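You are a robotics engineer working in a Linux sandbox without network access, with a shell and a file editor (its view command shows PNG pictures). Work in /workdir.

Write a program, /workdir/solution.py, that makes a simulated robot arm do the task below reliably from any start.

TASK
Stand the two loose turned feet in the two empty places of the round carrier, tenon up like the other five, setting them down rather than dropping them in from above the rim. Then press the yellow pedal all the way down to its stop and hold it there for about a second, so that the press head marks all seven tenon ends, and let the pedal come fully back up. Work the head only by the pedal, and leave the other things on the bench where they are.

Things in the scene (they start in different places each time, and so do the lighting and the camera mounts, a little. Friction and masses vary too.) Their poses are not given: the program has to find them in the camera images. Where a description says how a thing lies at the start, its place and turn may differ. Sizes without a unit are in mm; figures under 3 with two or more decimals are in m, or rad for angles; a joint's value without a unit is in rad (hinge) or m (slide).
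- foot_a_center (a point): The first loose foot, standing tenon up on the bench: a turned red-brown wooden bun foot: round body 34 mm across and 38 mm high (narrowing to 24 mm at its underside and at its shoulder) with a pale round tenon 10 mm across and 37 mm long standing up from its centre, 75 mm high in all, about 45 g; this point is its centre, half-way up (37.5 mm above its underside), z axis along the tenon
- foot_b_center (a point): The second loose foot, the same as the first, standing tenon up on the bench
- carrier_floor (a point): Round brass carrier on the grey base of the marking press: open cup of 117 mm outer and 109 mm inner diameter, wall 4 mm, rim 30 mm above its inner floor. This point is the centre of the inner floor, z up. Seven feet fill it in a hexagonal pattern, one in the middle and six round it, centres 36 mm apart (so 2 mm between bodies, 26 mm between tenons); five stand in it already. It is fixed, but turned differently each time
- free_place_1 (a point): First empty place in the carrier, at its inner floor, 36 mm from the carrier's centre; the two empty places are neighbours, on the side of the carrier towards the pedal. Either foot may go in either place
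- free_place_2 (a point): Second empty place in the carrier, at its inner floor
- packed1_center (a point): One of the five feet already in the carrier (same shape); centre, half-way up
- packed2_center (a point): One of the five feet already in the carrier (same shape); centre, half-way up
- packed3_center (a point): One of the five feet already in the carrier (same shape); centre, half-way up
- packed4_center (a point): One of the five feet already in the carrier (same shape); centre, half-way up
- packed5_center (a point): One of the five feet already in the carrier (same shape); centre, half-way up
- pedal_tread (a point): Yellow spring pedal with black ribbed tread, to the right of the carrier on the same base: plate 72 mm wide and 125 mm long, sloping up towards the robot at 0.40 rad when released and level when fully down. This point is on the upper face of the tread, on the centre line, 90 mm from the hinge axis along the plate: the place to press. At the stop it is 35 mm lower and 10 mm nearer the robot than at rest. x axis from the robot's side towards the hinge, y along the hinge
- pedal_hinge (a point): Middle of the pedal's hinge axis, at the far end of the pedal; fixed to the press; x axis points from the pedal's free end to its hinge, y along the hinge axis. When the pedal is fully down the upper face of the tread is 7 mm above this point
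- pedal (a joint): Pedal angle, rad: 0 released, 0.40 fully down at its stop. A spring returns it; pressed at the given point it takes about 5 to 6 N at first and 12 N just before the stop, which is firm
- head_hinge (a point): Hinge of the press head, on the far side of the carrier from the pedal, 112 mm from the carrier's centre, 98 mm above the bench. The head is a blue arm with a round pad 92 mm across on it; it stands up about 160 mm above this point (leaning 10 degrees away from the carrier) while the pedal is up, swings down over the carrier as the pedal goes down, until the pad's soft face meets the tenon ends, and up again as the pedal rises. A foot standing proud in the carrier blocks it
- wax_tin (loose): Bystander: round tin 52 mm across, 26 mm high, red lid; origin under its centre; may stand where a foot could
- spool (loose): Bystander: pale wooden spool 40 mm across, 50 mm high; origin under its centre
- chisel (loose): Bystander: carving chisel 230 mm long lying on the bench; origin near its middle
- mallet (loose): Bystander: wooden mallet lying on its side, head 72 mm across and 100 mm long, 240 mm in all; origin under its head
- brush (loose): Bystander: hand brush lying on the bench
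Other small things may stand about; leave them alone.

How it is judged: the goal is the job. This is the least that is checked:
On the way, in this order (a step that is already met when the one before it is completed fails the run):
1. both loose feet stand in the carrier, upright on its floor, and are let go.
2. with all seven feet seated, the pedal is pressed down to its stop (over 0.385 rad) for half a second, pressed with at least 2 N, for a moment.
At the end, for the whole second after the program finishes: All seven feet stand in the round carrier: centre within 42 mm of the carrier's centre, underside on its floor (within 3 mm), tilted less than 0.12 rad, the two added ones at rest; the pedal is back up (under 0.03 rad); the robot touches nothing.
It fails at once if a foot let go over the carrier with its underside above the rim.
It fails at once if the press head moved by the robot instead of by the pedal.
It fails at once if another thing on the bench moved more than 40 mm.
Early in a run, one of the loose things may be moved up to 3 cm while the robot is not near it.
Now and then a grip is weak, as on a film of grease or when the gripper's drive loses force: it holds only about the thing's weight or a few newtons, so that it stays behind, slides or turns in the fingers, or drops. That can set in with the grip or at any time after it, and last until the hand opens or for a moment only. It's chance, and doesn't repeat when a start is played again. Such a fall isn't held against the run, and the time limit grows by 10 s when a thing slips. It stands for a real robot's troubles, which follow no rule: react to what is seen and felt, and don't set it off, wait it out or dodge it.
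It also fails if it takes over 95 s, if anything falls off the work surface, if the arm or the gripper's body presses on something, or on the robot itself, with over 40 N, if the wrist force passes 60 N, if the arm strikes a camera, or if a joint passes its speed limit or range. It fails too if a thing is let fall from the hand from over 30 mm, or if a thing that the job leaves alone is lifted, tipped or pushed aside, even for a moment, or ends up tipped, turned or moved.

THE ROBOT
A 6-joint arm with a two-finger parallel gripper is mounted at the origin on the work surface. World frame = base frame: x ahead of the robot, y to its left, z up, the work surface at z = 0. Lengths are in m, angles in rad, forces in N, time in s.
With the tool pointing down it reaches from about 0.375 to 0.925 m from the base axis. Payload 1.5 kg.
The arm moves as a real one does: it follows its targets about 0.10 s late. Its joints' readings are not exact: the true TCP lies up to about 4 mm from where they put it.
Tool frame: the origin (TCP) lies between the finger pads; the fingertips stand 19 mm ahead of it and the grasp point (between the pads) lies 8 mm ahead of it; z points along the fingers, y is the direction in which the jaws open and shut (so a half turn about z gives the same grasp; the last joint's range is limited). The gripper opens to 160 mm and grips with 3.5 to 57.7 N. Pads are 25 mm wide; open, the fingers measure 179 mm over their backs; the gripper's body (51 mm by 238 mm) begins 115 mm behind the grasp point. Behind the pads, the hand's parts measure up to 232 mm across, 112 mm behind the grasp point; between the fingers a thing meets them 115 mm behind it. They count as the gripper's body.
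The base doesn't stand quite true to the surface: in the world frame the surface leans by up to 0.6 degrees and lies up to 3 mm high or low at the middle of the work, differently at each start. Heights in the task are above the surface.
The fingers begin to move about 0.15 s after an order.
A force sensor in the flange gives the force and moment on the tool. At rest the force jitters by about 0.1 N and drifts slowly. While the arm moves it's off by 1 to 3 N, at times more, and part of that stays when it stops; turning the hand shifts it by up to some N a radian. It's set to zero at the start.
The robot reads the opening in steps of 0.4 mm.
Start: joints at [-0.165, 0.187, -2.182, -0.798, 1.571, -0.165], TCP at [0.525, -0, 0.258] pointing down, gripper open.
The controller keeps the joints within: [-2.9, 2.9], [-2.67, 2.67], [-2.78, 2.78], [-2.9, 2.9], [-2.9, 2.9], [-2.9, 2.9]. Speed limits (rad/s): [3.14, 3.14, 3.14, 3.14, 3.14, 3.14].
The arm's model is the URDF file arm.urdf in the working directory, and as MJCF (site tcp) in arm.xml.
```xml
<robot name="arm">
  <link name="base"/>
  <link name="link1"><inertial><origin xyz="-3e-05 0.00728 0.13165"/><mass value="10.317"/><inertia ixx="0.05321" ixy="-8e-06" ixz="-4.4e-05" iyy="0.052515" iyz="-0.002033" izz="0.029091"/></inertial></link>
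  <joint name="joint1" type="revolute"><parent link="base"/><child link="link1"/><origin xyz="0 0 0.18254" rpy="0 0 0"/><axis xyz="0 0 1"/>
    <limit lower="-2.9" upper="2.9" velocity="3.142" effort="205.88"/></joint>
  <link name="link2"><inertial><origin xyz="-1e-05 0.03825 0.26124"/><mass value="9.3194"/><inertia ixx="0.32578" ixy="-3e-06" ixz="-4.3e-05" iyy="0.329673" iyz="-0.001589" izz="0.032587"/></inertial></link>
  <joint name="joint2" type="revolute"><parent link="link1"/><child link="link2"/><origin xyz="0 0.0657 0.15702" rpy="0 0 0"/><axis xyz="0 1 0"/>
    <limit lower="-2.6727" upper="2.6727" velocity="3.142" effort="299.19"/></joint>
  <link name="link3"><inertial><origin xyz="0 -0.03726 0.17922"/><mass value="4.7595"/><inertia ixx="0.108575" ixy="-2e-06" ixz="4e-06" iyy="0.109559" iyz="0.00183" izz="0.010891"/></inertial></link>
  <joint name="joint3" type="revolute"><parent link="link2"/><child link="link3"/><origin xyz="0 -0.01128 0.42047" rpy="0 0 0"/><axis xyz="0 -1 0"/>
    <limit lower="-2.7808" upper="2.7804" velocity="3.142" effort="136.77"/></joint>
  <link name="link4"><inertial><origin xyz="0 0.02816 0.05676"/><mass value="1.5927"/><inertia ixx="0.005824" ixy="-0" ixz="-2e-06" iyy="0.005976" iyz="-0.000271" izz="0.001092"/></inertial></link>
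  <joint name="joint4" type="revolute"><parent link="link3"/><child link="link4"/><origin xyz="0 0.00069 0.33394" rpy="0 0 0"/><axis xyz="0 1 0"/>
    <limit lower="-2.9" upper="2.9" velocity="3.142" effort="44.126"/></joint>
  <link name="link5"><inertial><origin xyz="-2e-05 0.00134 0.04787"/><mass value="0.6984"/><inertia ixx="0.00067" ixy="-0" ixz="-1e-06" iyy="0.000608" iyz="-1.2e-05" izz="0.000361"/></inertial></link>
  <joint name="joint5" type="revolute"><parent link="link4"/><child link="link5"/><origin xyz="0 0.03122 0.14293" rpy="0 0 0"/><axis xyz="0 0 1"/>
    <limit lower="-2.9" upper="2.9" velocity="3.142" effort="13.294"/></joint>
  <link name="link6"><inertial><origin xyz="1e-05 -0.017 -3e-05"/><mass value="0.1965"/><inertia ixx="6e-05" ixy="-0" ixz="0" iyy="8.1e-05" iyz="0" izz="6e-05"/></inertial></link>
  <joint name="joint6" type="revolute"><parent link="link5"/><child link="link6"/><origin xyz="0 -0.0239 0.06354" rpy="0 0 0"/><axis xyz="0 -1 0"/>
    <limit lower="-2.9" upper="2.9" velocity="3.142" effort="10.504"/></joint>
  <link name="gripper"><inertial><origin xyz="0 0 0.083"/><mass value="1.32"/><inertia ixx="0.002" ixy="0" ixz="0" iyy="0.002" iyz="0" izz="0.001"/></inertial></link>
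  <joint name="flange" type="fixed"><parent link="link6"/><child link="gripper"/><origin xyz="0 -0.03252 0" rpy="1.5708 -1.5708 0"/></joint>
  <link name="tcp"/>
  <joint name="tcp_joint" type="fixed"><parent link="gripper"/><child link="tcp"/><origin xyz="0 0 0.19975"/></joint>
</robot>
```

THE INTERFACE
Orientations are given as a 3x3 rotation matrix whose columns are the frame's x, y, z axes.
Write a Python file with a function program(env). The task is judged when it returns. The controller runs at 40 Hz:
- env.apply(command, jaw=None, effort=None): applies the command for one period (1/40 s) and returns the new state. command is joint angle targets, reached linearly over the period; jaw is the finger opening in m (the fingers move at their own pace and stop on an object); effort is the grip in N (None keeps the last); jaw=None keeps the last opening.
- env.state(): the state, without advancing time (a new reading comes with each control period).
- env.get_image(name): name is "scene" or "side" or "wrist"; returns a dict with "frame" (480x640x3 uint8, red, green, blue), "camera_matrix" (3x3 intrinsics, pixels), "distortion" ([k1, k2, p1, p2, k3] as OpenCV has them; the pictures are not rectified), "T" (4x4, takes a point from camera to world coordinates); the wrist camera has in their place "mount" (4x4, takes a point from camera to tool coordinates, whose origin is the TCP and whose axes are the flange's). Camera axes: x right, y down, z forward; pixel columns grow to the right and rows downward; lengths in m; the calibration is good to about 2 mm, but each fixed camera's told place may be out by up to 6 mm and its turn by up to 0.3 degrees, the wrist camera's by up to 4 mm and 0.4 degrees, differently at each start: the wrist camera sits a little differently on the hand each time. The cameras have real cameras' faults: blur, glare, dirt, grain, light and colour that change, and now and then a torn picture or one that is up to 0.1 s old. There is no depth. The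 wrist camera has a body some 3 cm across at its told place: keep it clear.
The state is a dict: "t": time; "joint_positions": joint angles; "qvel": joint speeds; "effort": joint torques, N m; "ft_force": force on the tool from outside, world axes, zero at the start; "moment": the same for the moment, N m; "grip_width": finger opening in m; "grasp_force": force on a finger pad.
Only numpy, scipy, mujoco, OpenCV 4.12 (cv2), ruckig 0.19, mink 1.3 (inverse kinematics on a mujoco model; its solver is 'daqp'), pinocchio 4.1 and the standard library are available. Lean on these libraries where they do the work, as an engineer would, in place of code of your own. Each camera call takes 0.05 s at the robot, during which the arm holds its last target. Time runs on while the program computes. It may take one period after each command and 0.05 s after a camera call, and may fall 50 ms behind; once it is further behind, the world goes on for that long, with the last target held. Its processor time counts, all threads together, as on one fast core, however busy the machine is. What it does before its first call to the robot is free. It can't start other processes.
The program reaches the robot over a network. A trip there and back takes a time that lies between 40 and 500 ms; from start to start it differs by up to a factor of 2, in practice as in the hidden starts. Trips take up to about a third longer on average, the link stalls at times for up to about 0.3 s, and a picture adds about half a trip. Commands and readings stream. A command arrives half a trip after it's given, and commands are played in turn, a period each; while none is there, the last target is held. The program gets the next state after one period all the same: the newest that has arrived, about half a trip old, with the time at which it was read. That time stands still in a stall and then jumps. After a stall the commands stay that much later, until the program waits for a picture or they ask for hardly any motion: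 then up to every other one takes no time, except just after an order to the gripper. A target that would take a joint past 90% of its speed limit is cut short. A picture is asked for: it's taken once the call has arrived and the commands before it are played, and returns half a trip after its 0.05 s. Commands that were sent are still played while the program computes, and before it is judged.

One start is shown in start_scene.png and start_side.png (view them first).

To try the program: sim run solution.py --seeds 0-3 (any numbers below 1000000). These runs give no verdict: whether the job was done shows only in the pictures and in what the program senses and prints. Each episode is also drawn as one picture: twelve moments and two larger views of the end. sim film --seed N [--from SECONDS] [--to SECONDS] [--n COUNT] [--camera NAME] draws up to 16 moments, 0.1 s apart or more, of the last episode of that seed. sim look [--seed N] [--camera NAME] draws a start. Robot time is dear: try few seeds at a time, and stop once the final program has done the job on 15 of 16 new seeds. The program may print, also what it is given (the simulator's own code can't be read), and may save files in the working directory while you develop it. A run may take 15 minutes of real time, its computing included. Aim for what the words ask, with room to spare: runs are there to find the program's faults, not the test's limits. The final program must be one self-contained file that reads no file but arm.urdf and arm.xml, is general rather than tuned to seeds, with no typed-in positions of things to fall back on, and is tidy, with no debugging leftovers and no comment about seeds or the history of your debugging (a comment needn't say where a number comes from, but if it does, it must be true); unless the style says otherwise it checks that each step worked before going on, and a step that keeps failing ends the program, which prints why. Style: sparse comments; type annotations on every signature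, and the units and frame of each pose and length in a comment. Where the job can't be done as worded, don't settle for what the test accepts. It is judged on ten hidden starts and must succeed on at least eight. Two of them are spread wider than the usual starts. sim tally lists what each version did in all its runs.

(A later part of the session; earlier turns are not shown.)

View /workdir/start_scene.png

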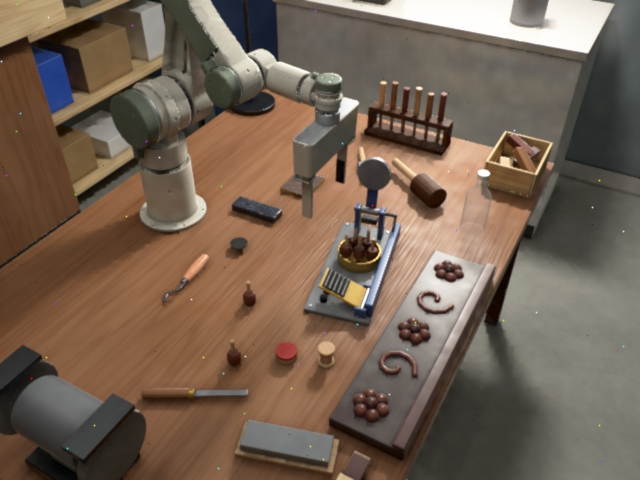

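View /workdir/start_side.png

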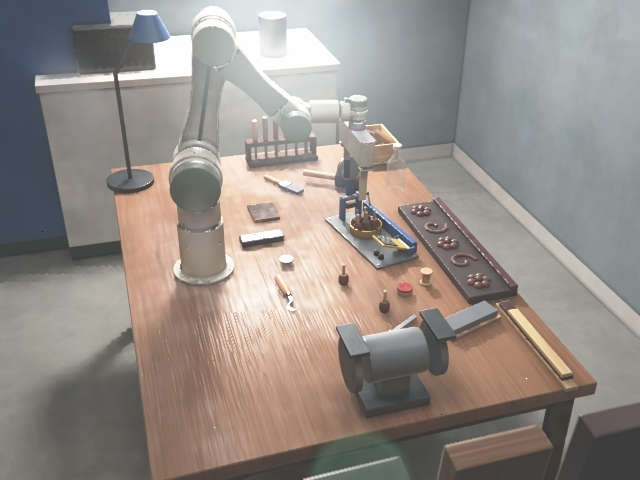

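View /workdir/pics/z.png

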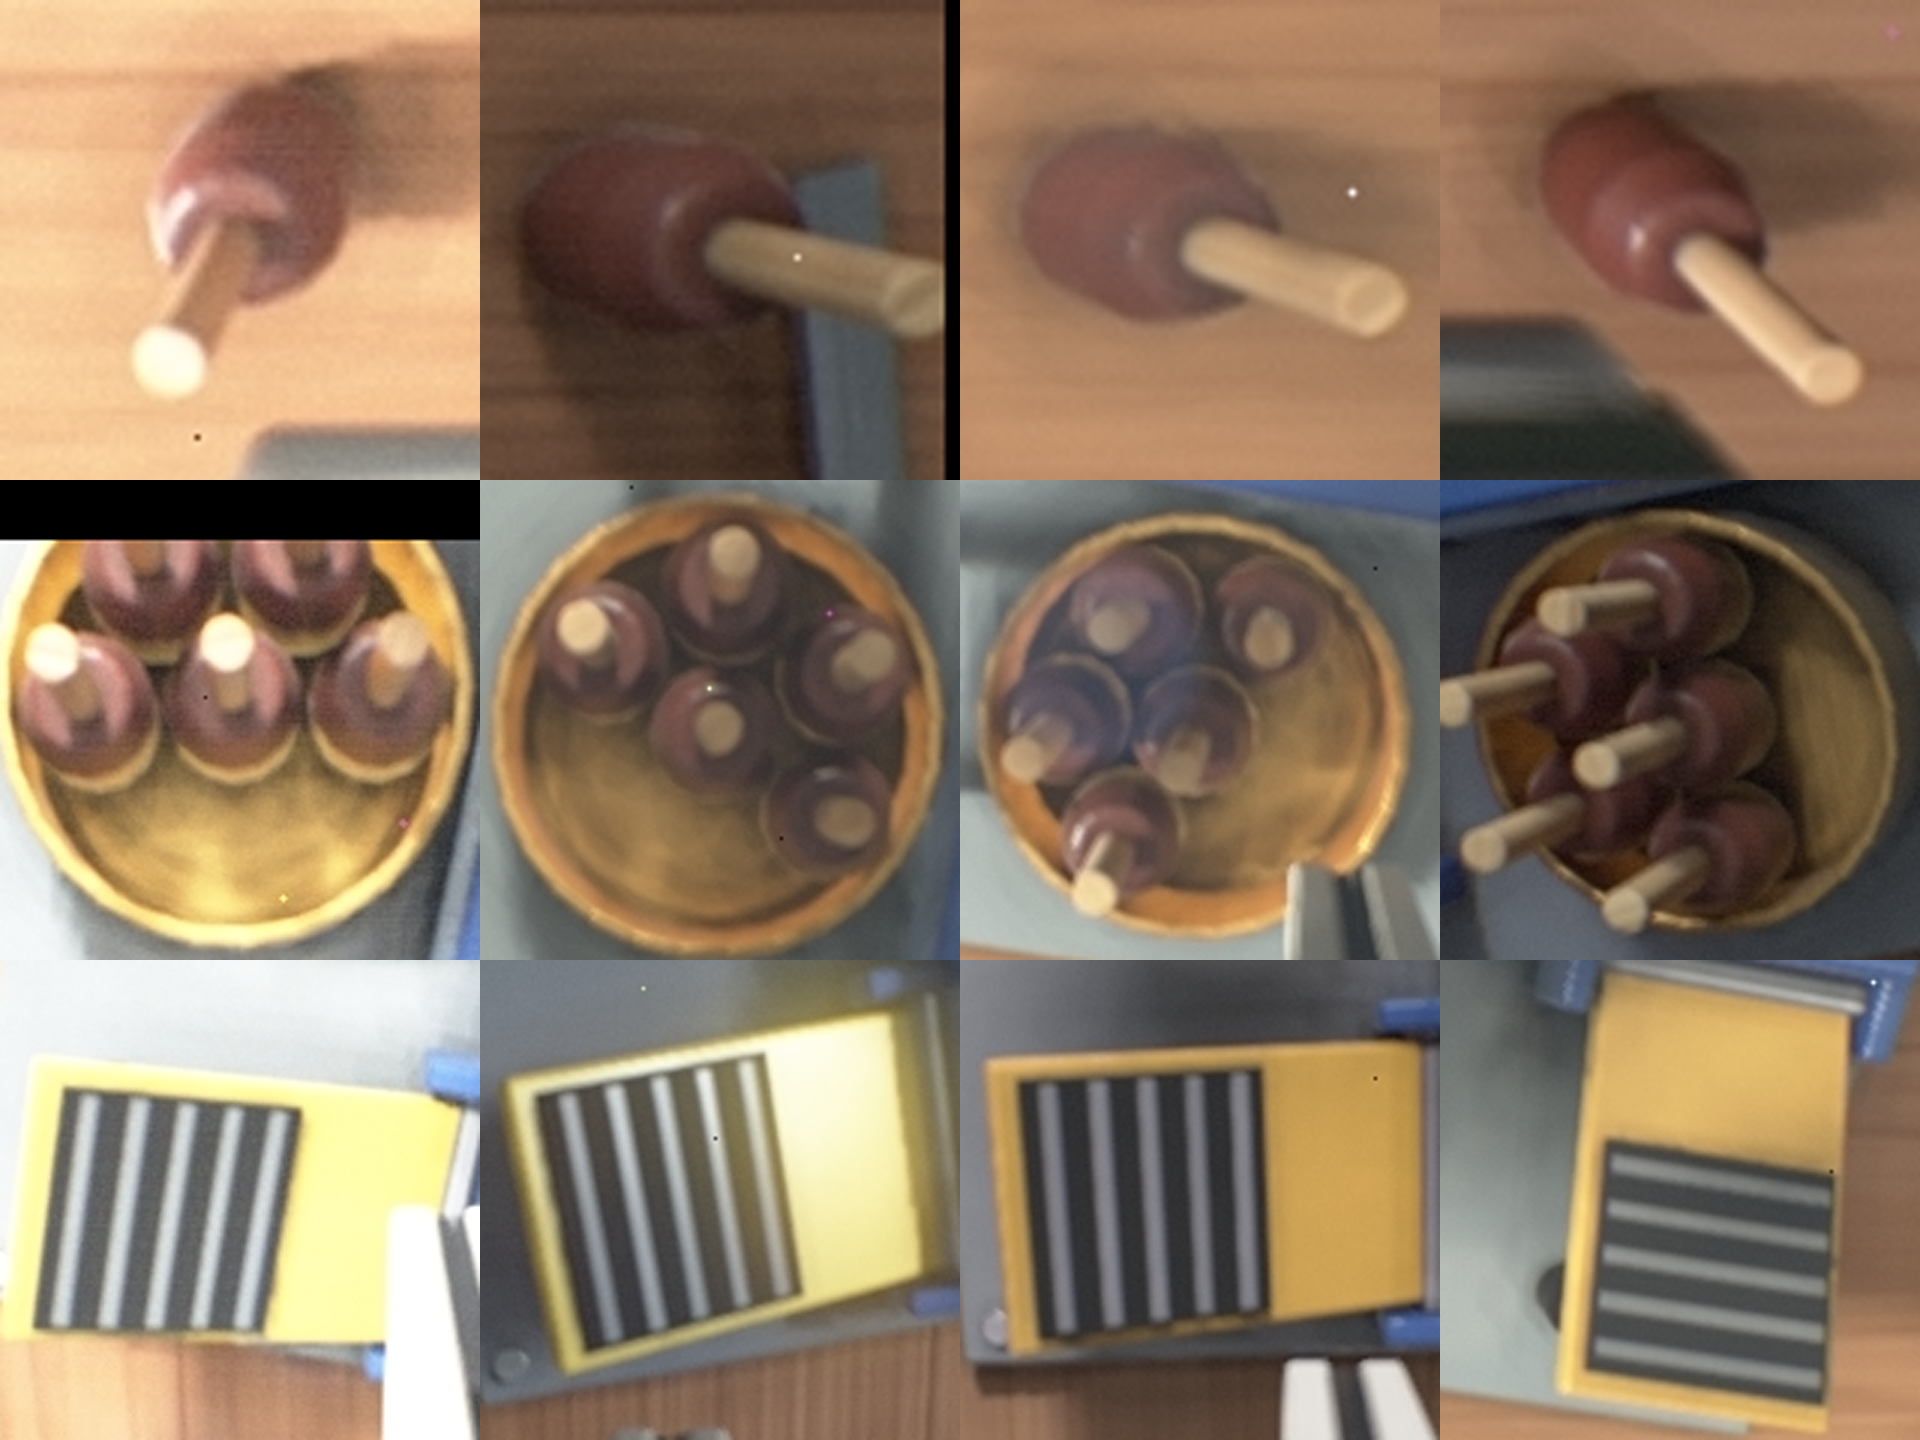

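```bash
cd /workdir; cat > geo.py <<'E'
import pickle,numpy as np,cv2
from scipy.optimize import least_squares
from scipy.spatial.transform import Rotation as Rot
np.set_printoptions(precision=2,suppress=True,linewidth=200)
S=[[s for s in pickle.load(open(f'data/s_{n}.pkl','rb'))[0] if s['name']=='wrist'] for n in [33421,64628,21288,10334]]
class V:
    def __init__(s,d):
        s.K=d['camera_matrix']; s.raw=cv2.undistort(d['frame'],s.K,d['distortion']); s.tool=d['tool']; s.m=d['mount']
        s.im=cv2.GaussianBlur(cv2.medianBlur(s.raw,3).astype(np.float32),(0,0),0.7)
    def T(s,e):
        M=s.m.copy(); M[:3,3]+=e[:3]*1e-3; M[:3,:3]=Rot.from_rotvec(e[3:]*1e-3).as_matrix()@M[:3,:3]; return s.tool@M
    def pr(s,P,e):
        T=s.T(e); c=(P-T[:3,3])@T[:3,:3]; return c[...,:2]/c[...,2:]*[s.K[0,0],s.K[1,1]]+s.K[:2,2]
    def back(s,uv,z):
        T=s.T(np.zeros(6)); r=T[:3,:3]@np.linalg.solve(s.K,[*uv,1]); return T[:3,3]+r*(z-T[2,3])/r[2]
U=np.array([-np.cos(.4),0,np.sin(.4)]);N=np.array([np.sin(.4),0,np.cos(.4)]);Y=np.array([0,1.,0])
def model(g):
    # g: tread centre xyz rel. rim centre, s0,s1,halfw,pitch,ribhalf, plate end, mm
    c=g[:3]; P=[];D=[];K=[]
    for y in np.linspace(-24,24,9):
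        for i in range(-2,3):
            for sg in(-1,1): P.append(c+U*(i*g[6]+sg*g[7])+Y*y);D.append(-sg*U);K.append(0)
        P.append(c+U*g[3]+Y*y);D.append(-U);K.append(0)
        P.append(c+U*g[4]+Y*y);D.append(U);K.append(0)
        P.append(c+U*g[8]+Y*y-N*1.5);D.append(-U);K.append(1)
    for i in range(-2,2):
      for o in(-1,0,1):
        for sg in(-1,1): P.append(c+U*((i+.5)*g[6]+o*1.5)+Y*sg*g[5]);D.append(sg*Y);K.append(0)
    for a in np.linspace(0,2*np.pi,72,endpoint=False):
        r=np.array([np.cos(a),np.sin(a),0])
        P.append(r*g[9]);D.append(-r);K.append(2)
        P.append(r*g[10]);D.append(r);K.append(2)
    return np.array(P)*1e-3,np.array(D),np.array(K)
CH=np.array([[.5,.5,0],[.5,.5,-1],[.2,.8,-.7]])
def world(p,g):
    P,D,K=model(g); R=Rot.from_euler('zyx',p[3:6]*1e-3).as_matrix(); return P@R.T+p[:3]*1e-3,D@R.T,K
def measure(v,p,g,e,R):
    P,D,K=world(p,g); uv=v.pr(P,e); t=v.pr(P+np.cross(D,np.where((K==2)[:,None],[0,0,1.],Rot.from_euler('z',p[3]*1e-3).apply(N)))*1e-3,e)-uv
    n=np.c_[-t[:,1],t[:,0]]; n/=np.linalg.norm(n,axis=1)[:,None]; n*=np.sign(((v.pr(P+D*1e-3,e)-uv)*n).sum(1))[:,None]
    s=np.arange(-R-1,R+1.01,.25); q=(uv[:,None]+s[:,None]*n[:,None]).astype(np.float32)
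    pf=(cv2.remap(v.im,q[...,0],q[...,1],cv2.INTER_CUBIC)*CH[K][:,None]).sum(2); gr=pf[:,8:]-pf[:,:-8]; s=s[4:-4]
    i=gr.argmax(1); st=gr.max(1); ok=(i>0)&(i<len(s)-1)&(st>8)&(uv[:,0]>8)&(uv[:,0]<632)&(uv[:,1]>8)&(uv[:,1]<370)&~((uv[:,1]>255)&(abs(uv[:,0]-350)<55))
    return uv+s[i][:,None]*n,n,ok
if __name__=='__main__':
  init=[((221,151),(370,200)),((159,143),(310,131)),((277,139),(427,183)),((177,163),(329,176))]
  for k in range(4):
    vs=[V(S[k][i]) for i in(1,0,4,5,6,7)]
    c=vs[0].back(init[k][0],.045); t=vs[0].back(init[k][1],.07)
    d=t-c; yaw=np.arctan2(d[1],d[0])-np.arctan2(-176,-15)
    print(c,t,np.linalg.norm(d[:2])*1e3)
    g=np.array([-15,-176,25,-34,34,32,13.3,2.4,39,58.5,54.5]); p=np.r_[c*1e3,yaw*1e3,0,0]; e=np.zeros(6)
    g[:2]*=np.linalg.norm(d[:2])*1e3/np.linalg.norm(g[:2])
    for it,(R,nv) in enumerate([(4,1),(3,1),(4,2),(4,3),(4,4),(4,4),(5,6),(4,6),(3,6),(2,6),(2,6),(2,6)]):
        M=[measure(v,p,g,e,R) for v in vs[:nv]]; g0=g.copy();p0=p.copy()
        def res(x):
            P=world(x[:6],x[12:])[0]
            return np.concatenate([((v.pr(P,x[6:12])-m[0])*m[1]).sum(1)[m[2]] for v,m in zip(vs,M)]+[x[4:6]/6,x[6:9]/2,x[9:12]/4,(x[12:]-g0)/(1 if it>1 else .3),(x[:3]-p0[:3])/5])
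        r=least_squares(res,np.r_[p,e,g],loss='soft_l1',f_scale=.4); p,e,g=r.x[:6],r.x[6:12],r.x[12:]
    print('p',p,'\ne',e,'\ng',g,np.median(abs(r.fun)))
    tip=vs[0].tool@[.0125,0,.019,1]; print('tip',vs[0].pr(tip[:3],e))
    ims=[]
    for v,m in zip(vs,M):
        im=cv2.resize(v.raw[...,::-1],None,fx=2,fy=2)
        for u,o in zip(v.pr(np.r_[world(p,g)[0],[(v.tool@[.0125,0,.019,1])[:3]]],e),np.r_[m[2],0]): cv2.circle(im,tuple((u*2+.5).round().astype(int)),1,(0,255,0) if o else (0,0,255),-1)
        ims.append(im[:640,:900])
    cv2.imwrite(f'pics/g{k}.png',np.vstack([np.hstack(ims[i:i+2]) for i in(0,2,4)]))
E
python3 geo.py
```

View /workdir/pics/g2.png

```text
[0.6  0.19 0.04] [0.55 0.04 0.07] 167.15995451795837
p [ 601.77  193.23   53.42 -193.65  -10.43   15.12] 
e [ 1.07 -3.2   0.07 -9.9   4.96  2.71] 
g [ -15.41 -164.8    23.75  -30.96   30.32   31.49   12.      2.31   37.25   57.89   53.46] 0.2481152273979738
tip [340.03 266.7 ]
[0.61 0.26 0.04] [0.62 0.1  0.07] 163.61828173246798
p [611.86 260.1   47.49 183.15  -0.85  -7.02] 
e [ 0.99  1.75 -0.8  -4.37  3.83  1.75] 
g [ -15.91 -165.51   21.87  -29.95   32.55   31.53   11.99    2.24   39.31   58.26   54.33] 0.24172483740743883
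tip [332.55 265.75]
[0.61 0.13 0.04] [ 0.57 -0.02  0.07] 163.5140783796594
p [ 614.88  136.4    48.13 -160.54   -5.62    3.61] 
e [ 1.97 -1.67 -0.16 -1.37  3.37 -2.6 ] 
g [ -15.73 -165.4    21.86  -30.67   31.08   31.84   12.02    2.28   38.15   58.02   54.13] 0.24696055108852255
tip [339.71 267.77]
[0.59 0.24 0.04] [0.57 0.08 0.07] 165.4220468471506
p [587.65 243.62  49.19  33.9  -15.65   8.02] 
e [-1.44 -1.72 -0.14 -7.26  5.78  0.72] 
g [ -15.48 -165.49   23.31  -30.34   30.95   31.7    11.99    2.41   37.82   57.74   54.01] 0.23926975425847402
tip [338.03 262.41]
```

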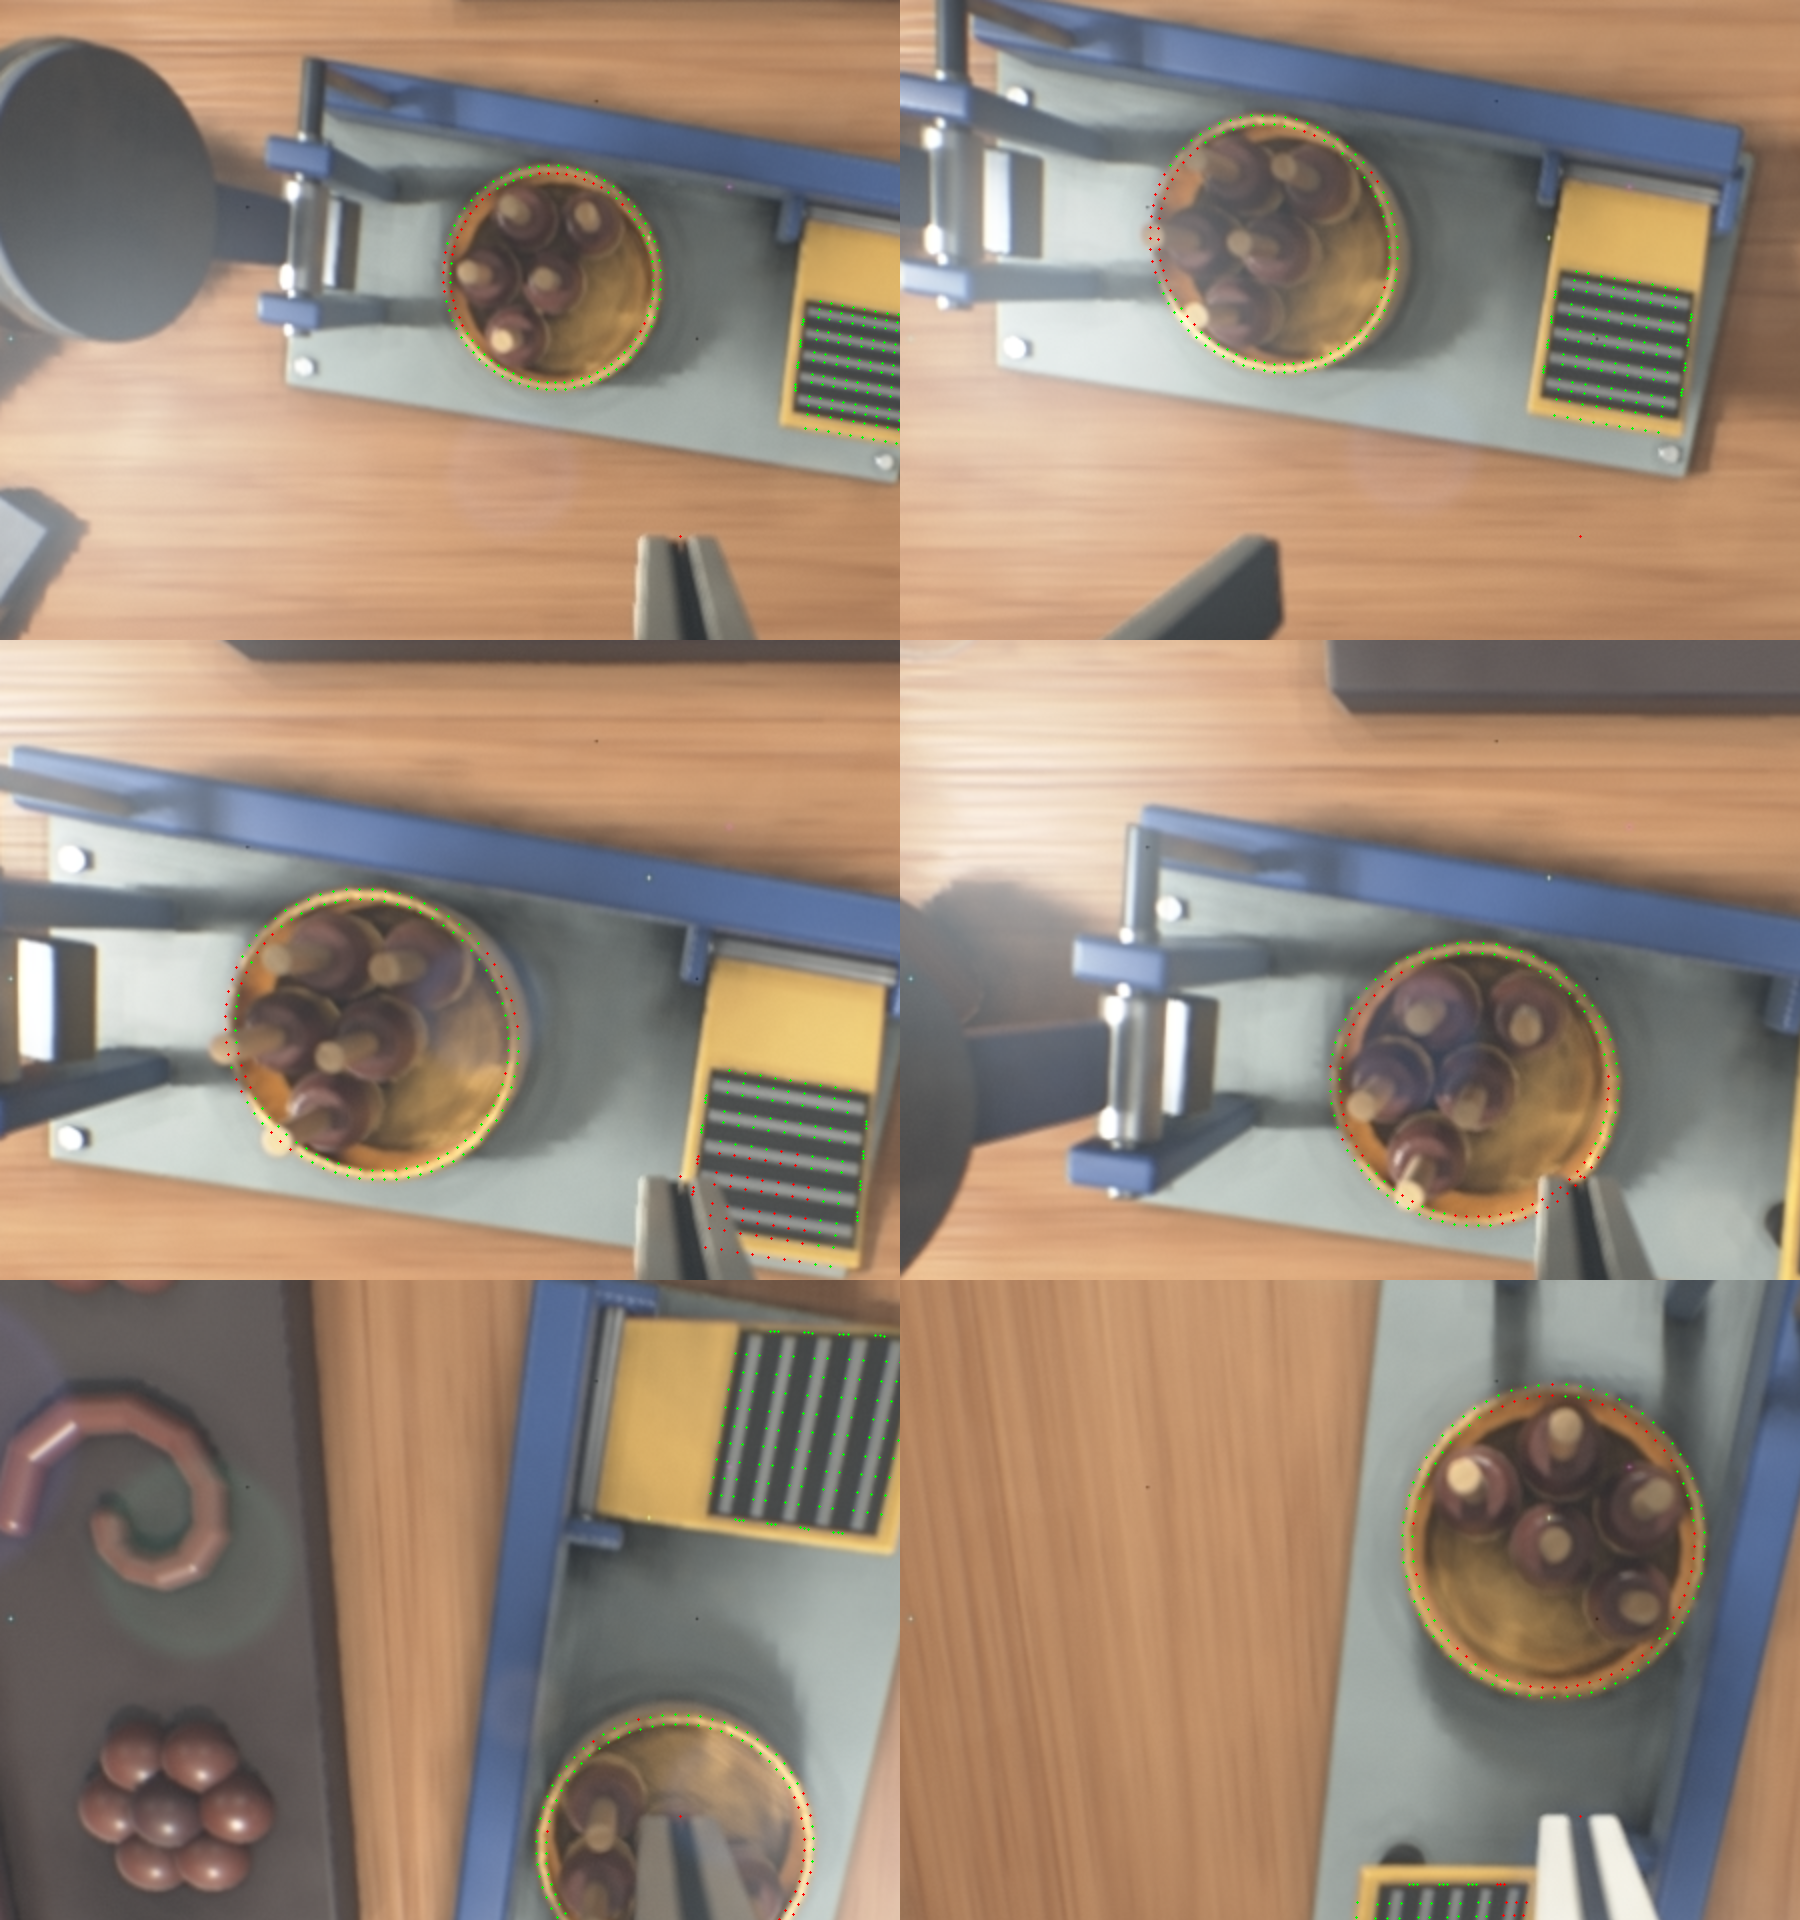

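```bash
cd /workdir; cat > p_vision.py <<'E'
"""Stand two turned feet in the carrier of the marking press, then work the pedal.

Lengths are in m, angles in rad, forces in N, times in s. A pose is a 4x4 matrix that takes points
from the named frame to the world frame, unless its comment says otherwise.
Press frame: origin at the centre of the carrier's rim, z up, x from the pedal's free end towards
its hinge, y from the pedal towards the head.
Foot frame: origin on the axis where the body is widest (the belly), z along the tenon.
"""
from __future__ import annotations

from collections.abc import Callable, Sequence
from dataclasses import dataclass
from typing import Any

import cv2
import mink
import mujoco
import numpy as np
from ruckig import InputParameter, Ruckig, Trajectory
from scipy.optimize import least_squares
from scipy.spatial.transform import Rotation

Array = np.ndarray
X, Y, Z = np.eye(3)

# Foot: m, foot frame, except BELLY, which is the origin's height above the underside.
BELLY = 0.022
SHOULDER = 0.038 - BELLY
TENON_END = 0.075 - BELLY
BODY_RADIUS = 0.017
TENON_RADIUS = 0.005
BODY_PROFILE = ((-BELLY, 0.012), (-0.010, 0.0155), (0.0, BODY_RADIUS), (0.009, 0.0158), (SHOULDER, 0.012))  # (z, radius)
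TENON_PROFILE = ((SHOULDER, TENON_RADIUS), (TENON_END, TENON_RADIUS))

# Press: m and rad, press frame; the bench's and the tread's figures were measured in wrist pictures.
BENCH = -0.048
FLOOR = -0.030
RIM_RADII = (0.0542, 0.0582)
PITCH = 0.036
TREAD_CENTRE = np.array([-0.0156, -0.1653, 0.0225])
TREAD_HALF = (0.031, 0.032)  # along the plate, across it
TREAD_FROM_HINGE = 0.087  # along the plate
RIB_PITCH, RIB_HALF = 0.012, 0.0023
PEDAL_TRAVEL = 0.40

# Hand: m, tool frame.
FINGERTIP = 0.019
HAND_ROW = 365  # px: the gripper's body fills the wrist picture below this row

# Weights on log(red, green, blue).
BRIGHT = np.array([0.5, 0.5, 0.0])
BRASS = np.array([0.2, 0.8, -0.7])
PALE = np.array([-0.6, 1.0, 0.0])
RED = np.array([1.0, -1.0, 0.0])
YELLOW = np.array([0.0, 1.0, -1.0])


class Failure(Exception):
    """A step that cannot be completed."""


def pose(position: Array | Sequence[float], rotvec: Array | Sequence[float] = (0, 0, 0)) -> Array:
    """Pose from a position (m) and a rotation vector (rad) in the parent frame."""
    out = np.eye(4)
    out[:3, :3] = cv2.Rodrigues(np.array(rotvec, float))[0]
    out[:3, 3] = position
    return out


def apply(frame: Array, points: Array | Sequence[float]) -> Array:
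    """Points (m) taken from a frame to its parent."""
    return np.asarray(points) @ frame[:3, :3].T + frame[:3, 3]


def heading(vector: Array) -> float:
    """Angle (rad) of a vector about z, in the vector's frame."""
    return float(np.arctan2(vector[1], vector[0]))


def circle(radius: float, z: float, count: int) -> Array:
    """Points (m) running anticlockwise about the z axis."""
    angles = np.linspace(0, 2 * np.pi, count, endpoint=False)
    return np.c_[radius * np.cos(angles), radius * np.sin(angles), np.full(count, z)]


# ---------------------------------------------------------------- pictures and model fitting

class View:
    """A rectified wrist picture with the tool pose (world) and mount (camera to tool) it was taken at."""

    def __init__(self, shot: dict[str, Any], tool: Array, mount: Array, opening: float) -> None:
        self.matrix, self.tool, self.mount = shot["camera_matrix"], tool, mount
        frame = cv2.undistort(cv2.medianBlur(shot["frame"], 3), self.matrix, shot["distortion"])
        self.image = np.log(cv2.GaussianBlur(frame.astype(np.float32), (0, 0), 0.7) + 20)
        self.clear = np.zeros(frame.shape[:2], np.uint8)
        self.clear[6:HAND_ROW, 6:-6] = 1
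        for side in (-1, 1):
            finger = [(x, side * (opening / 2 + y), z) for x in (-0.0145, 0.0145)
                      for z, back in ((FINGERTIP + 0.001, 0.010), (-0.09, 0.016)) for y in (-0.001, back)]
            corners = self.project(apply(tool, finger)).round().astype(np.int32)
            cv2.fillConvexPoly(self.clear, cv2.convexHull(corners), 0)

    @property
    def eye(self) -> Array:
        """Camera position (m, world)."""
        return apply(self.tool, self.mount[:3, 3])

    def project(self, points: Array, mount: Array | None = None) -> Array:
        """Pixels of world points (m)."""
        camera = self.tool @ (self.mount if mount is None else mount)
        rays = (points - camera[:3, 3]) @ camera[:3, :3] @ self.matrix.T
        return rays[..., :2] / np.maximum(rays[..., 2:], 1e-3)

    def locate(self, pixel: Sequence[float], z: float) -> Array:
        """World point (m) at which a pixel's ray reaches height z (m, world)."""
        ray = (self.tool @ self.mount)[:3, :3] @ np.linalg.solve(self.matrix, [*pixel, 1.0])
        return self.eye + ray * (z - self.eye[2]) / ray[2]

    def sample(self, pixels: Array) -> tuple[Array, Array]:
        """Log colours at a 2-D array of pixels, and whether each one is in clear view."""
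        pixels = pixels.astype(np.float32)
        return (cv2.remap(self.image, pixels, None, cv2.INTER_LINEAR, borderMode=cv2.BORDER_REPLICATE),
                cv2.remap(self.clear, pixels, None, cv2.INTER_NEAREST) > 0)

    def colour(self, points: Array) -> Array:
        """Median log colour at those world points (m) that are in clear view; NaN if none is."""
        colours, clear = self.sample(self.project(points)[None])
        return np.median(colours[clear], axis=0) if clear.any() else np.full(3, np.nan)


@dataclass
class Outline:
    """Edge points (m) and tangents in a thing's frame. Seen from the camera, the colour measure
    given by an edge's weights is higher on the left of its tangent."""
    points: Array
    tangents: Array
    weights: Array


@dataclass
class Fit:
    pose: Array  # thing to world
    mount: Array  # camera to tool
    support: float  # share of the visible outline that lies on edges, in the worst view


def match_edges(view: View, outline: Outline, thing: Array, mount: Array,
                reach: float) -> tuple[Array, Array, Array, Array]:
    """Strongest edge within reach (px) of each outline point: (pixels, normals, found, visible)."""
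    pixels = view.project(apply(thing, outline.points), mount)
    along = view.project(apply(thing, outline.points + 1e-3 * outline.tangents), mount) - pixels
    normals = np.c_[along[:, 1], -along[:, 0]] / (np.linalg.norm(along, axis=1, keepdims=True) + 1e-9)
    offsets = np.arange(-reach - 1, reach + 1.01, 0.25)
    colours, clear = view.sample(pixels[:, None] + offsets[:, None] * normals[:, None])
    profile = np.einsum("nsc,nc->ns", colours, outline.weights)
    rise = profile[:, 8:] - profile[:, :-8]
    best = rise.argmax(axis=1)
    visible = clear.all(axis=1)
    found = visible & (best > 0) & (best < rise.shape[1] - 1) & (rise.max(axis=1) > 0.035)
    return pixels + offsets[best + 4, None] * normals, normals, found, visible


def fit_model(views: Sequence[View], outline_of: Callable[[View, Array], Outline], guess: Array,
              spread: Sequence[float], reaches: Sequence[float], mount_spread: Sequence[float] = (0,) * 6) -> Fit:
    """Move a thing's pose, and the camera's mount, until its outline lies on the pictures' edges.
    Spreads are prior deviations (m, m, m, rad, rad, rad) in the thing's and the camera's frame; 0 fixes one."""
    sigma = np.r_[spread, mount_spread]
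    free = sigma > 0

    def unpack(x: Array) -> tuple[Array, Array]:
        d = np.zeros(12)
        d[free] = x * sigma[free]
        return guess @ pose(d[:3], d[3:6]), views[0].mount @ pose(d[6:9], d[9:])

    def match(x: Array, reach: float) -> list[tuple[View, Array, Array, Array, int]]:
        thing, mount = unpack(x)
        out = []
        for view in views:
            outline = outline_of(view, thing)
            pixels, normals, found, visible = match_edges(view, outline, thing, mount, reach)
            out.append((view, outline.points[found], pixels[found], normals[found], int(visible.sum())))
        return out

    def errors(x: Array) -> list[Array]:
        thing, mount = unpack(x)
        return [((view.project(apply(thing, points), mount) - pixels) * normals).sum(axis=1)
                for view, points, pixels, normals, _ in matches]

    x = np.zeros(free.sum())
    for reach in reaches:
        matches = match(x, reach)
        x = least_squares(lambda x: np.concatenate([*errors(x), 0.4 * x]), x,
                          loss="soft_l1", f_scale=0.4, max_nfev=8).x
    matches = match(x, 2.0)
    support = min((np.abs(e) < 1.2).sum() / max(m[-1], 12) for e, m in zip(errors(x), matches))
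    return Fit(*unpack(x), float(support))


# ---------------------------------------------------------------- the press

def plate_axes(slope: float) -> tuple[Array, Array]:
    """Unit vectors along the pedal towards its free end and out of its tread (press frame)."""
    return np.array([-np.cos(slope), 0, np.sin(slope)]), np.array([np.sin(slope), 0, np.cos(slope)])


def tread_point(angle: float) -> Array:
    """The place to press (m, press frame) at a pedal angle (rad)."""
    along, out = plate_axes(PEDAL_TRAVEL)
    hinge = TREAD_CENTRE - TREAD_FROM_HINGE * along - 0.007 * out
    along, out = plate_axes(PEDAL_TRAVEL - angle)
    return hinge + 0.090 * along + 0.007 * out


def tread_outline() -> Outline:
    along, out = plate_axes(PEDAL_TRAVEL)
    edges = []  # (m along the plate, m across it, direction of the brighter side)
    for side in (-1, 1):
        for y in np.linspace(-0.024, 0.024, 7):
            edges += [(rib * RIB_PITCH + side * RIB_HALF, y, -side * along) for rib in range(-2, 3)]
            edges.append((side * TREAD_HALF[0], y, side * along))
        edges += [((gap + 0.5) * RIB_PITCH + shift, side * TREAD_HALF[1], side * Y)
                  for gap in range(-2, 2) for shift in (-0.0015, -0.0005, 0.0005, 0.0015)]
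    return Outline(np.array([TREAD_CENTRE + s * along + y * Y for s, y, _ in edges]),
                   np.array([np.cross(bright, out) for _, _, bright in edges]), np.tile(BRIGHT, (len(edges), 1)))


def press_outline() -> Outline:
    ring = circle(1.0, 0.0, 72)
    return Outline(np.r_[TREAD.points, RIM_RADII[0] * ring, RIM_RADII[1] * ring],
                   np.r_[TREAD.tangents, np.cross(ring, Z), np.cross(Z, ring)],
                   np.r_[TREAD.weights, np.tile(BRASS, (2 * len(ring), 1))])


TREAD = tread_outline()
PRESS = press_outline()


def find_press(view: View) -> Array | None:
    """Pose of the press: a brass ring of the carrier's size with the ribbed tread beside it."""
    cell, half = 0.002, 200  # m and cells: the plan of the rim's plane that is searched
    grid = (np.arange(2 * half) - half) * cell
    plan = np.stack([*np.meshgrid(view.eye[0] + grid, view.eye[1] + grid), np.full((2 * half,) * 2, -BENCH)], axis=-1)
    colours, clear = view.sample(view.project(plan))
    brass = (colours @ BRASS).astype(np.float32)
    slopes = [cv2.Sobel(brass, cv2.CV_32F, *order, scale=0.125) * clear for order in ((1, 0), (0, 1))]
    size = np.hypot(*slopes) + 0.03
    offsets = np.meshgrid(*[np.arange(-33, 34) * cell] * 2)
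    radius = np.hypot(*offsets) + 1e-9
    band = np.exp(-((radius - RIM_RADII[1]) / cell) ** 2) / radius
    votes = sum(cv2.filter2D(s / size, -1, -band * o) for s, o in zip(slopes, offsets))

    turns = Rotation.from_rotvec(np.arange(-1.2, 1.2, 0.015)[:, None] * Z).as_matrix()
    across = 0.0017 * np.cross(plate_axes(PEDAL_TRAVEL)[1], TREAD.tangents)
    sides = [np.einsum("aij,nj->ani", turns, TREAD.points + sign * across) for sign in (1, -1)]
    for row, column in peaks(votes, 10, 4):
        centre = plan[row, column]
        (light, seen), (dark, _) = (view.sample(view.project(centre + side)) for side in sides)
        contrast = (np.tanh(5 * (light - dark) @ BRIGHT) * seen).mean(axis=1)
        if contrast.max() < 0.2:
            continue
        guess = pose(centre)
        guess[:3, :3] = turns[contrast.argmax()]
        fit = fit_model([view], lambda *_: PRESS, guess, (0.005, 0.005, 0.004, 0, 0, 0.03), (3, 3, 2))
        if fit.support > 0.55:
            return fit.pose
    return None


def peaks(score: Array, spacing: int, count: int) -> Array:
    """(row, column) of the highest positive local maxima that lie at least spacing cells apart."""
    score = score.astype(np.float32)
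    cells = np.argwhere((score >= cv2.dilate(score, np.ones((2 * spacing + 1,) * 2))) & (score > 0))
    return cells[np.argsort(-score[tuple(cells.T)])[:count]]


# ---------------------------------------------------------------- the feet

def silhouette(view: View, foot: Array, profile: Sequence[tuple[float, float]], count: int) -> tuple[Array, Array, Array]:
    """Evenly spaced points and anticlockwise tangents (m, foot frame) and the pixel hull of a turned part."""
    points = np.concatenate([circle(radius, z, 32) for z, radius in profile])
    pixels = view.project(apply(foot, points)).astype(np.float32)
    hull = cv2.convexHull(pixels, clockwise=True, returnPoints=False)[:, 0]
    loop = np.r_[hull, hull[0]]
    arc = np.r_[0, np.cumsum(np.linalg.norm(np.diff(pixels[loop], axis=0), axis=1))]
    marks = (np.arange(count) + 0.5) * arc[-1] / count
    side = np.searchsorted(arc, marks) - 1
    steps = np.diff(points[loop], axis=0)[side]
    share = (marks - arc[side]) / np.diff(arc)[side]
    return points[loop[side]] + share[:, None] * steps, steps / np.linalg.norm(steps, axis=1)[:, None], pixels[hull]


def tenon_outline(view: View, foot: Array) -> Outline:
    points, tangents, _ = silhouette(view, foot, TENON_PROFILE, 32)
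    return Outline(points, tangents, np.tile(PALE, (len(points), 1)))


def foot_outline(view: View, foot: Array) -> Outline:
    body, body_tangents, _ = silhouette(view, foot, BODY_PROFILE, 56)
    tenon, tenon_tangents, hull = silhouette(view, foot, TENON_PROFILE, 32)
    shown = np.array([cv2.pointPolygonTest(hull, tuple(p), True) < -2 for p in view.project(apply(foot, body))])
    points = np.r_[body[shown], tenon]
    return Outline(points, np.r_[-body_tangents[shown], tenon_tangents], np.tile(PALE, (len(points), 1)))


def foot_colours_agree(view: View, foot: Array) -> bool:
    """Whether there is a pale tenon on a red-brown body at this pose."""
    tenon = view.colour(apply(foot, np.r_[circle(0.003, TENON_END, 8), circle(0.003, TENON_END - 0.012, 8)]))
    body = view.colour(apply(foot, circle(0.012, 0.0, 24)))
    return bool((tenon - body) @ PALE > 0.12 and (body - tenon) @ RED > 0.08 and body @ RED > 0.15)


def foot_blobs(view: View, z: float) -> list[Array]:
    """Centres (m, world, at height z) of red-brown patches about as big as a foot's body."""
    scale = view.matrix[0, 0] * BODY_RADIUS / (view.eye[2] - z)
    small = cv2.resize(view.image, None, fx=0.5, fy=0.5, interpolation=cv2.INTER_AREA)
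    hue = (small @ (RED - 0.4 * YELLOW - 0.25 * BRIGHT)).astype(np.float32)
    blobs = cv2.GaussianBlur(hue, (0, 0), 0.3 * scale) - cv2.GaussianBlur(hue, (0, 0), 0.9 * scale)
    reddish = cv2.GaussianBlur((small @ RED).astype(np.float32), (0, 0), 0.3 * scale) > 0.15
    cells = peaks((blobs - 0.03) * reddish * view.clear[::2, ::2], int(0.5 * scale), 16)
    return [view.locate(2 * cell[::-1] + 0.5, z) for cell in cells]


def fit_standing(view: View, belly: Array) -> Fit:
    """Fit an upright foot near a belly position (m, world)."""
    return fit_model([view], foot_outline, pose(belly), (0.006, 0.006, 0, 0, 0, 0), (6, 4, 2))
E
cat > t1.py <<'E'
import pickle,time,numpy as np,cv2
from p_vision import *
import p_vision as pv
np.set_printoptions(precision=4,suppress=True,linewidth=200)
S=[[s for s in pickle.load(open(f'data/s_{n}.pkl','rb'))[0] if s['name']=='wrist'] for n in [33421,64628,21288,10334]]
FE=[]
for k in range(4):
    vs=[View(s,s['tool'],s['mount'],s['state']['grip_width']) for s in S[k]]
    for i in (0,1,2):
        t=time.process_time(); p=find_press(vs[i]); print(k,i,None if p is None else (p[:3,3],heading(p[:3,0])),time.process_time()-t)
    p=find_press(vs[1]); t=time.process_time()
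    f=fit_model([vs[i] for i in(1,6,7)],lambda *_:PRESS,p,(.005,.005,.005,.006,.006,.02),(5,4,3,2,2),(.002,.002,.0005,.004,.004,.004))
    print(f.pose[:3,3],f.support,time.process_time()-t)
    for v in vs: v.mount=f.mount
    print('tip',vs[0].project(apply(vs[0].tool,[.0125,0,.019])))
    for i in (2,3,6):
      for b in foot_blobs(vs[i],BELLY):
        t=time.process_time();g=fit_standing(vs[i],b); a=foot_colours_agree(vs[i],g.pose)
        if a or g.support>.4: print('  ',i,g.pose[:3,3],round(g.support,2),a,round(time.process_time()-t,3))
        if i==2 and a and g.support>.5:
            use=[v for v in vs if v.sample(v.project(apply(g.pose,np.r_[circle(.02,0,8),circle(.006,.053,8)]))[None])[1].all()]
            h=fit_model(use,foot_outline,g.pose,(.005,.005,.005,0,0,0),(6,4,3,2)); print('      multi',len(use),h.pose[:3,3],h.support); FE.append((use,h.pose))
pickle.dump(FE,open('data/fe.pkl','wb'))
E
OMP_NUM_THREADS=1 python3 t1.py
```

```text
0 0 (array([0.5998, 0.1941, 0.0513]), -0.19811785943813326) 0.08216325599999996
0 1 (array([0.599 , 0.1941, 0.0502]), -0.19456149684238402) 0.05951353599999998
0 2 None 0.04860977700000013
[0.601  0.193  0.0514] 0.6923076923076923 0.06402434999999995
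tip [341.001  269.1937]
   2 [ 0.5572 -0.0492  0.022 ] 0.11 True 0.011
   2 [ 0.595  -0.0551  0.022 ] 0.09 True 0.01
   2 [ 0.3711 -0.6926  0.022 ] 0.42 False 0.011
   6 [0.5574 0.1975 0.022 ] 0.52 False 0.012
   6 [0.7122 0.2286 0.022 ] 0.44 False 0.01
1 0 (array([0.6088, 0.2639, 0.047 ]), 0.18347212497750698) 0.05258086900000003
1 1 (array([0.6089, 0.2636, 0.0479]), 0.1824566639367444) 0.04811345900000008
1 2 None 0.043171973999999835
[0.6043 0.2655 0.047 ] 0.4397163120567376 0.06360940900000012
tip [340.451  256.3214]
   2 [ 0.5101 -0.4877  0.022 ] 0.56 True 0.013
      multi 1 [ 0.5069 -0.4978  0.0052] 0.6625
   2 [ 0.4027 -0.1749  0.022 ] 0.85 True 0.012
      multi 2 [ 0.4045 -0.1758  0.0253] 0.7901234567901234
   2 [ 0.6824 -0.4618  0.022 ] 0.07 True 0.009
   2 [ 0.6567 -0.4691  0.022 ] 0.06 True 0.012
   3 [ 0.4024 -0.1822  0.022 ] 0.12 True 0.009
   3 [ 0.5086 -0.4828  0.022 ] 0.17 True 0.01
   6 [0.8502 0.1113 0.022 ] 0.24 True 0.012
   6 [ 0.7588 -0.0044  0.022 ] 0.07 True 0.011
2 0 (array([0.612 , 0.1352, 0.0475]), -0.16410390662921917) 0.045247706000000054
2 1 (array([0.6116, 0.1351, 0.0465]), -0.16414852818725265) 0.04745981600000038
2 2 None 0.03987374999999993
[0.6149 0.136  0.0475] 0.7162162162162162 0.053468770999999915
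tip [340.1764 268.4355]
   2 [ 0.5567 -0.1035  0.022 ] 0.04 True 0.011
   2 [ 0.6782 -0.4771  0.022 ] 0.06 True 0.009
   3 [ 0.5508 -0.1071  0.022 ] 0.01 True 0.012
   3 [ 0.5749 -0.3247  0.022 ] 0.2 True 0.01
   6 [0.6454 0.1214 0.022 ] 0.66 False 0.008
   6 [ 0.9005 -0.0156  0.022 ] 0.47 False 0.01
   6 [0.8168 0.1249 0.022 ] 0.22 True 0.01
3 0 (array([0.5868, 0.2442, 0.0509]), 0.033977530781342746) 0.05131952800000006
3 1 (array([0.5866, 0.2447, 0.049 ]), 0.03304954065942519) 0.052168431000000126
3 2 None 0.04360814200000007
[0.5896 0.2442 0.0496] 0.7076923076923077 0.06117770700000014
tip [337.0748 264.5514]
   2 [ 0.4905 -0.1008  0.022 ] 0.45 False 0.012
   2 [ 0.4507 -0.33    0.022 ] 0.75 True 0.014
Traceback (most recent call last):
  File "/workdir/t1.py", line 22, in <module>
    h=fit_model(use,foot_outline,g.pose,(.005,.005,.005,0,0,0),(6,4,3,2)); print('      multi',len(use),h.pose[:3,3],h.support); FE.append((use,h.pose))
  File "/workdir/p_vision.py", line 191, in fit_model
    matches = match(x, reach)
  File "/workdir/p_vision.py", line 176, in match
    thing, mount = unpack(x)
                   ~~~~~~^^^
  File "/workdir/p_vision.py", line 173, in unpack
    return guess @ pose(d[:3], d[3:6]), views[0].mount @ pose(d[6:9], d[9:])
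                                        ~~~~~^^^
IndexError: list index out of range
```

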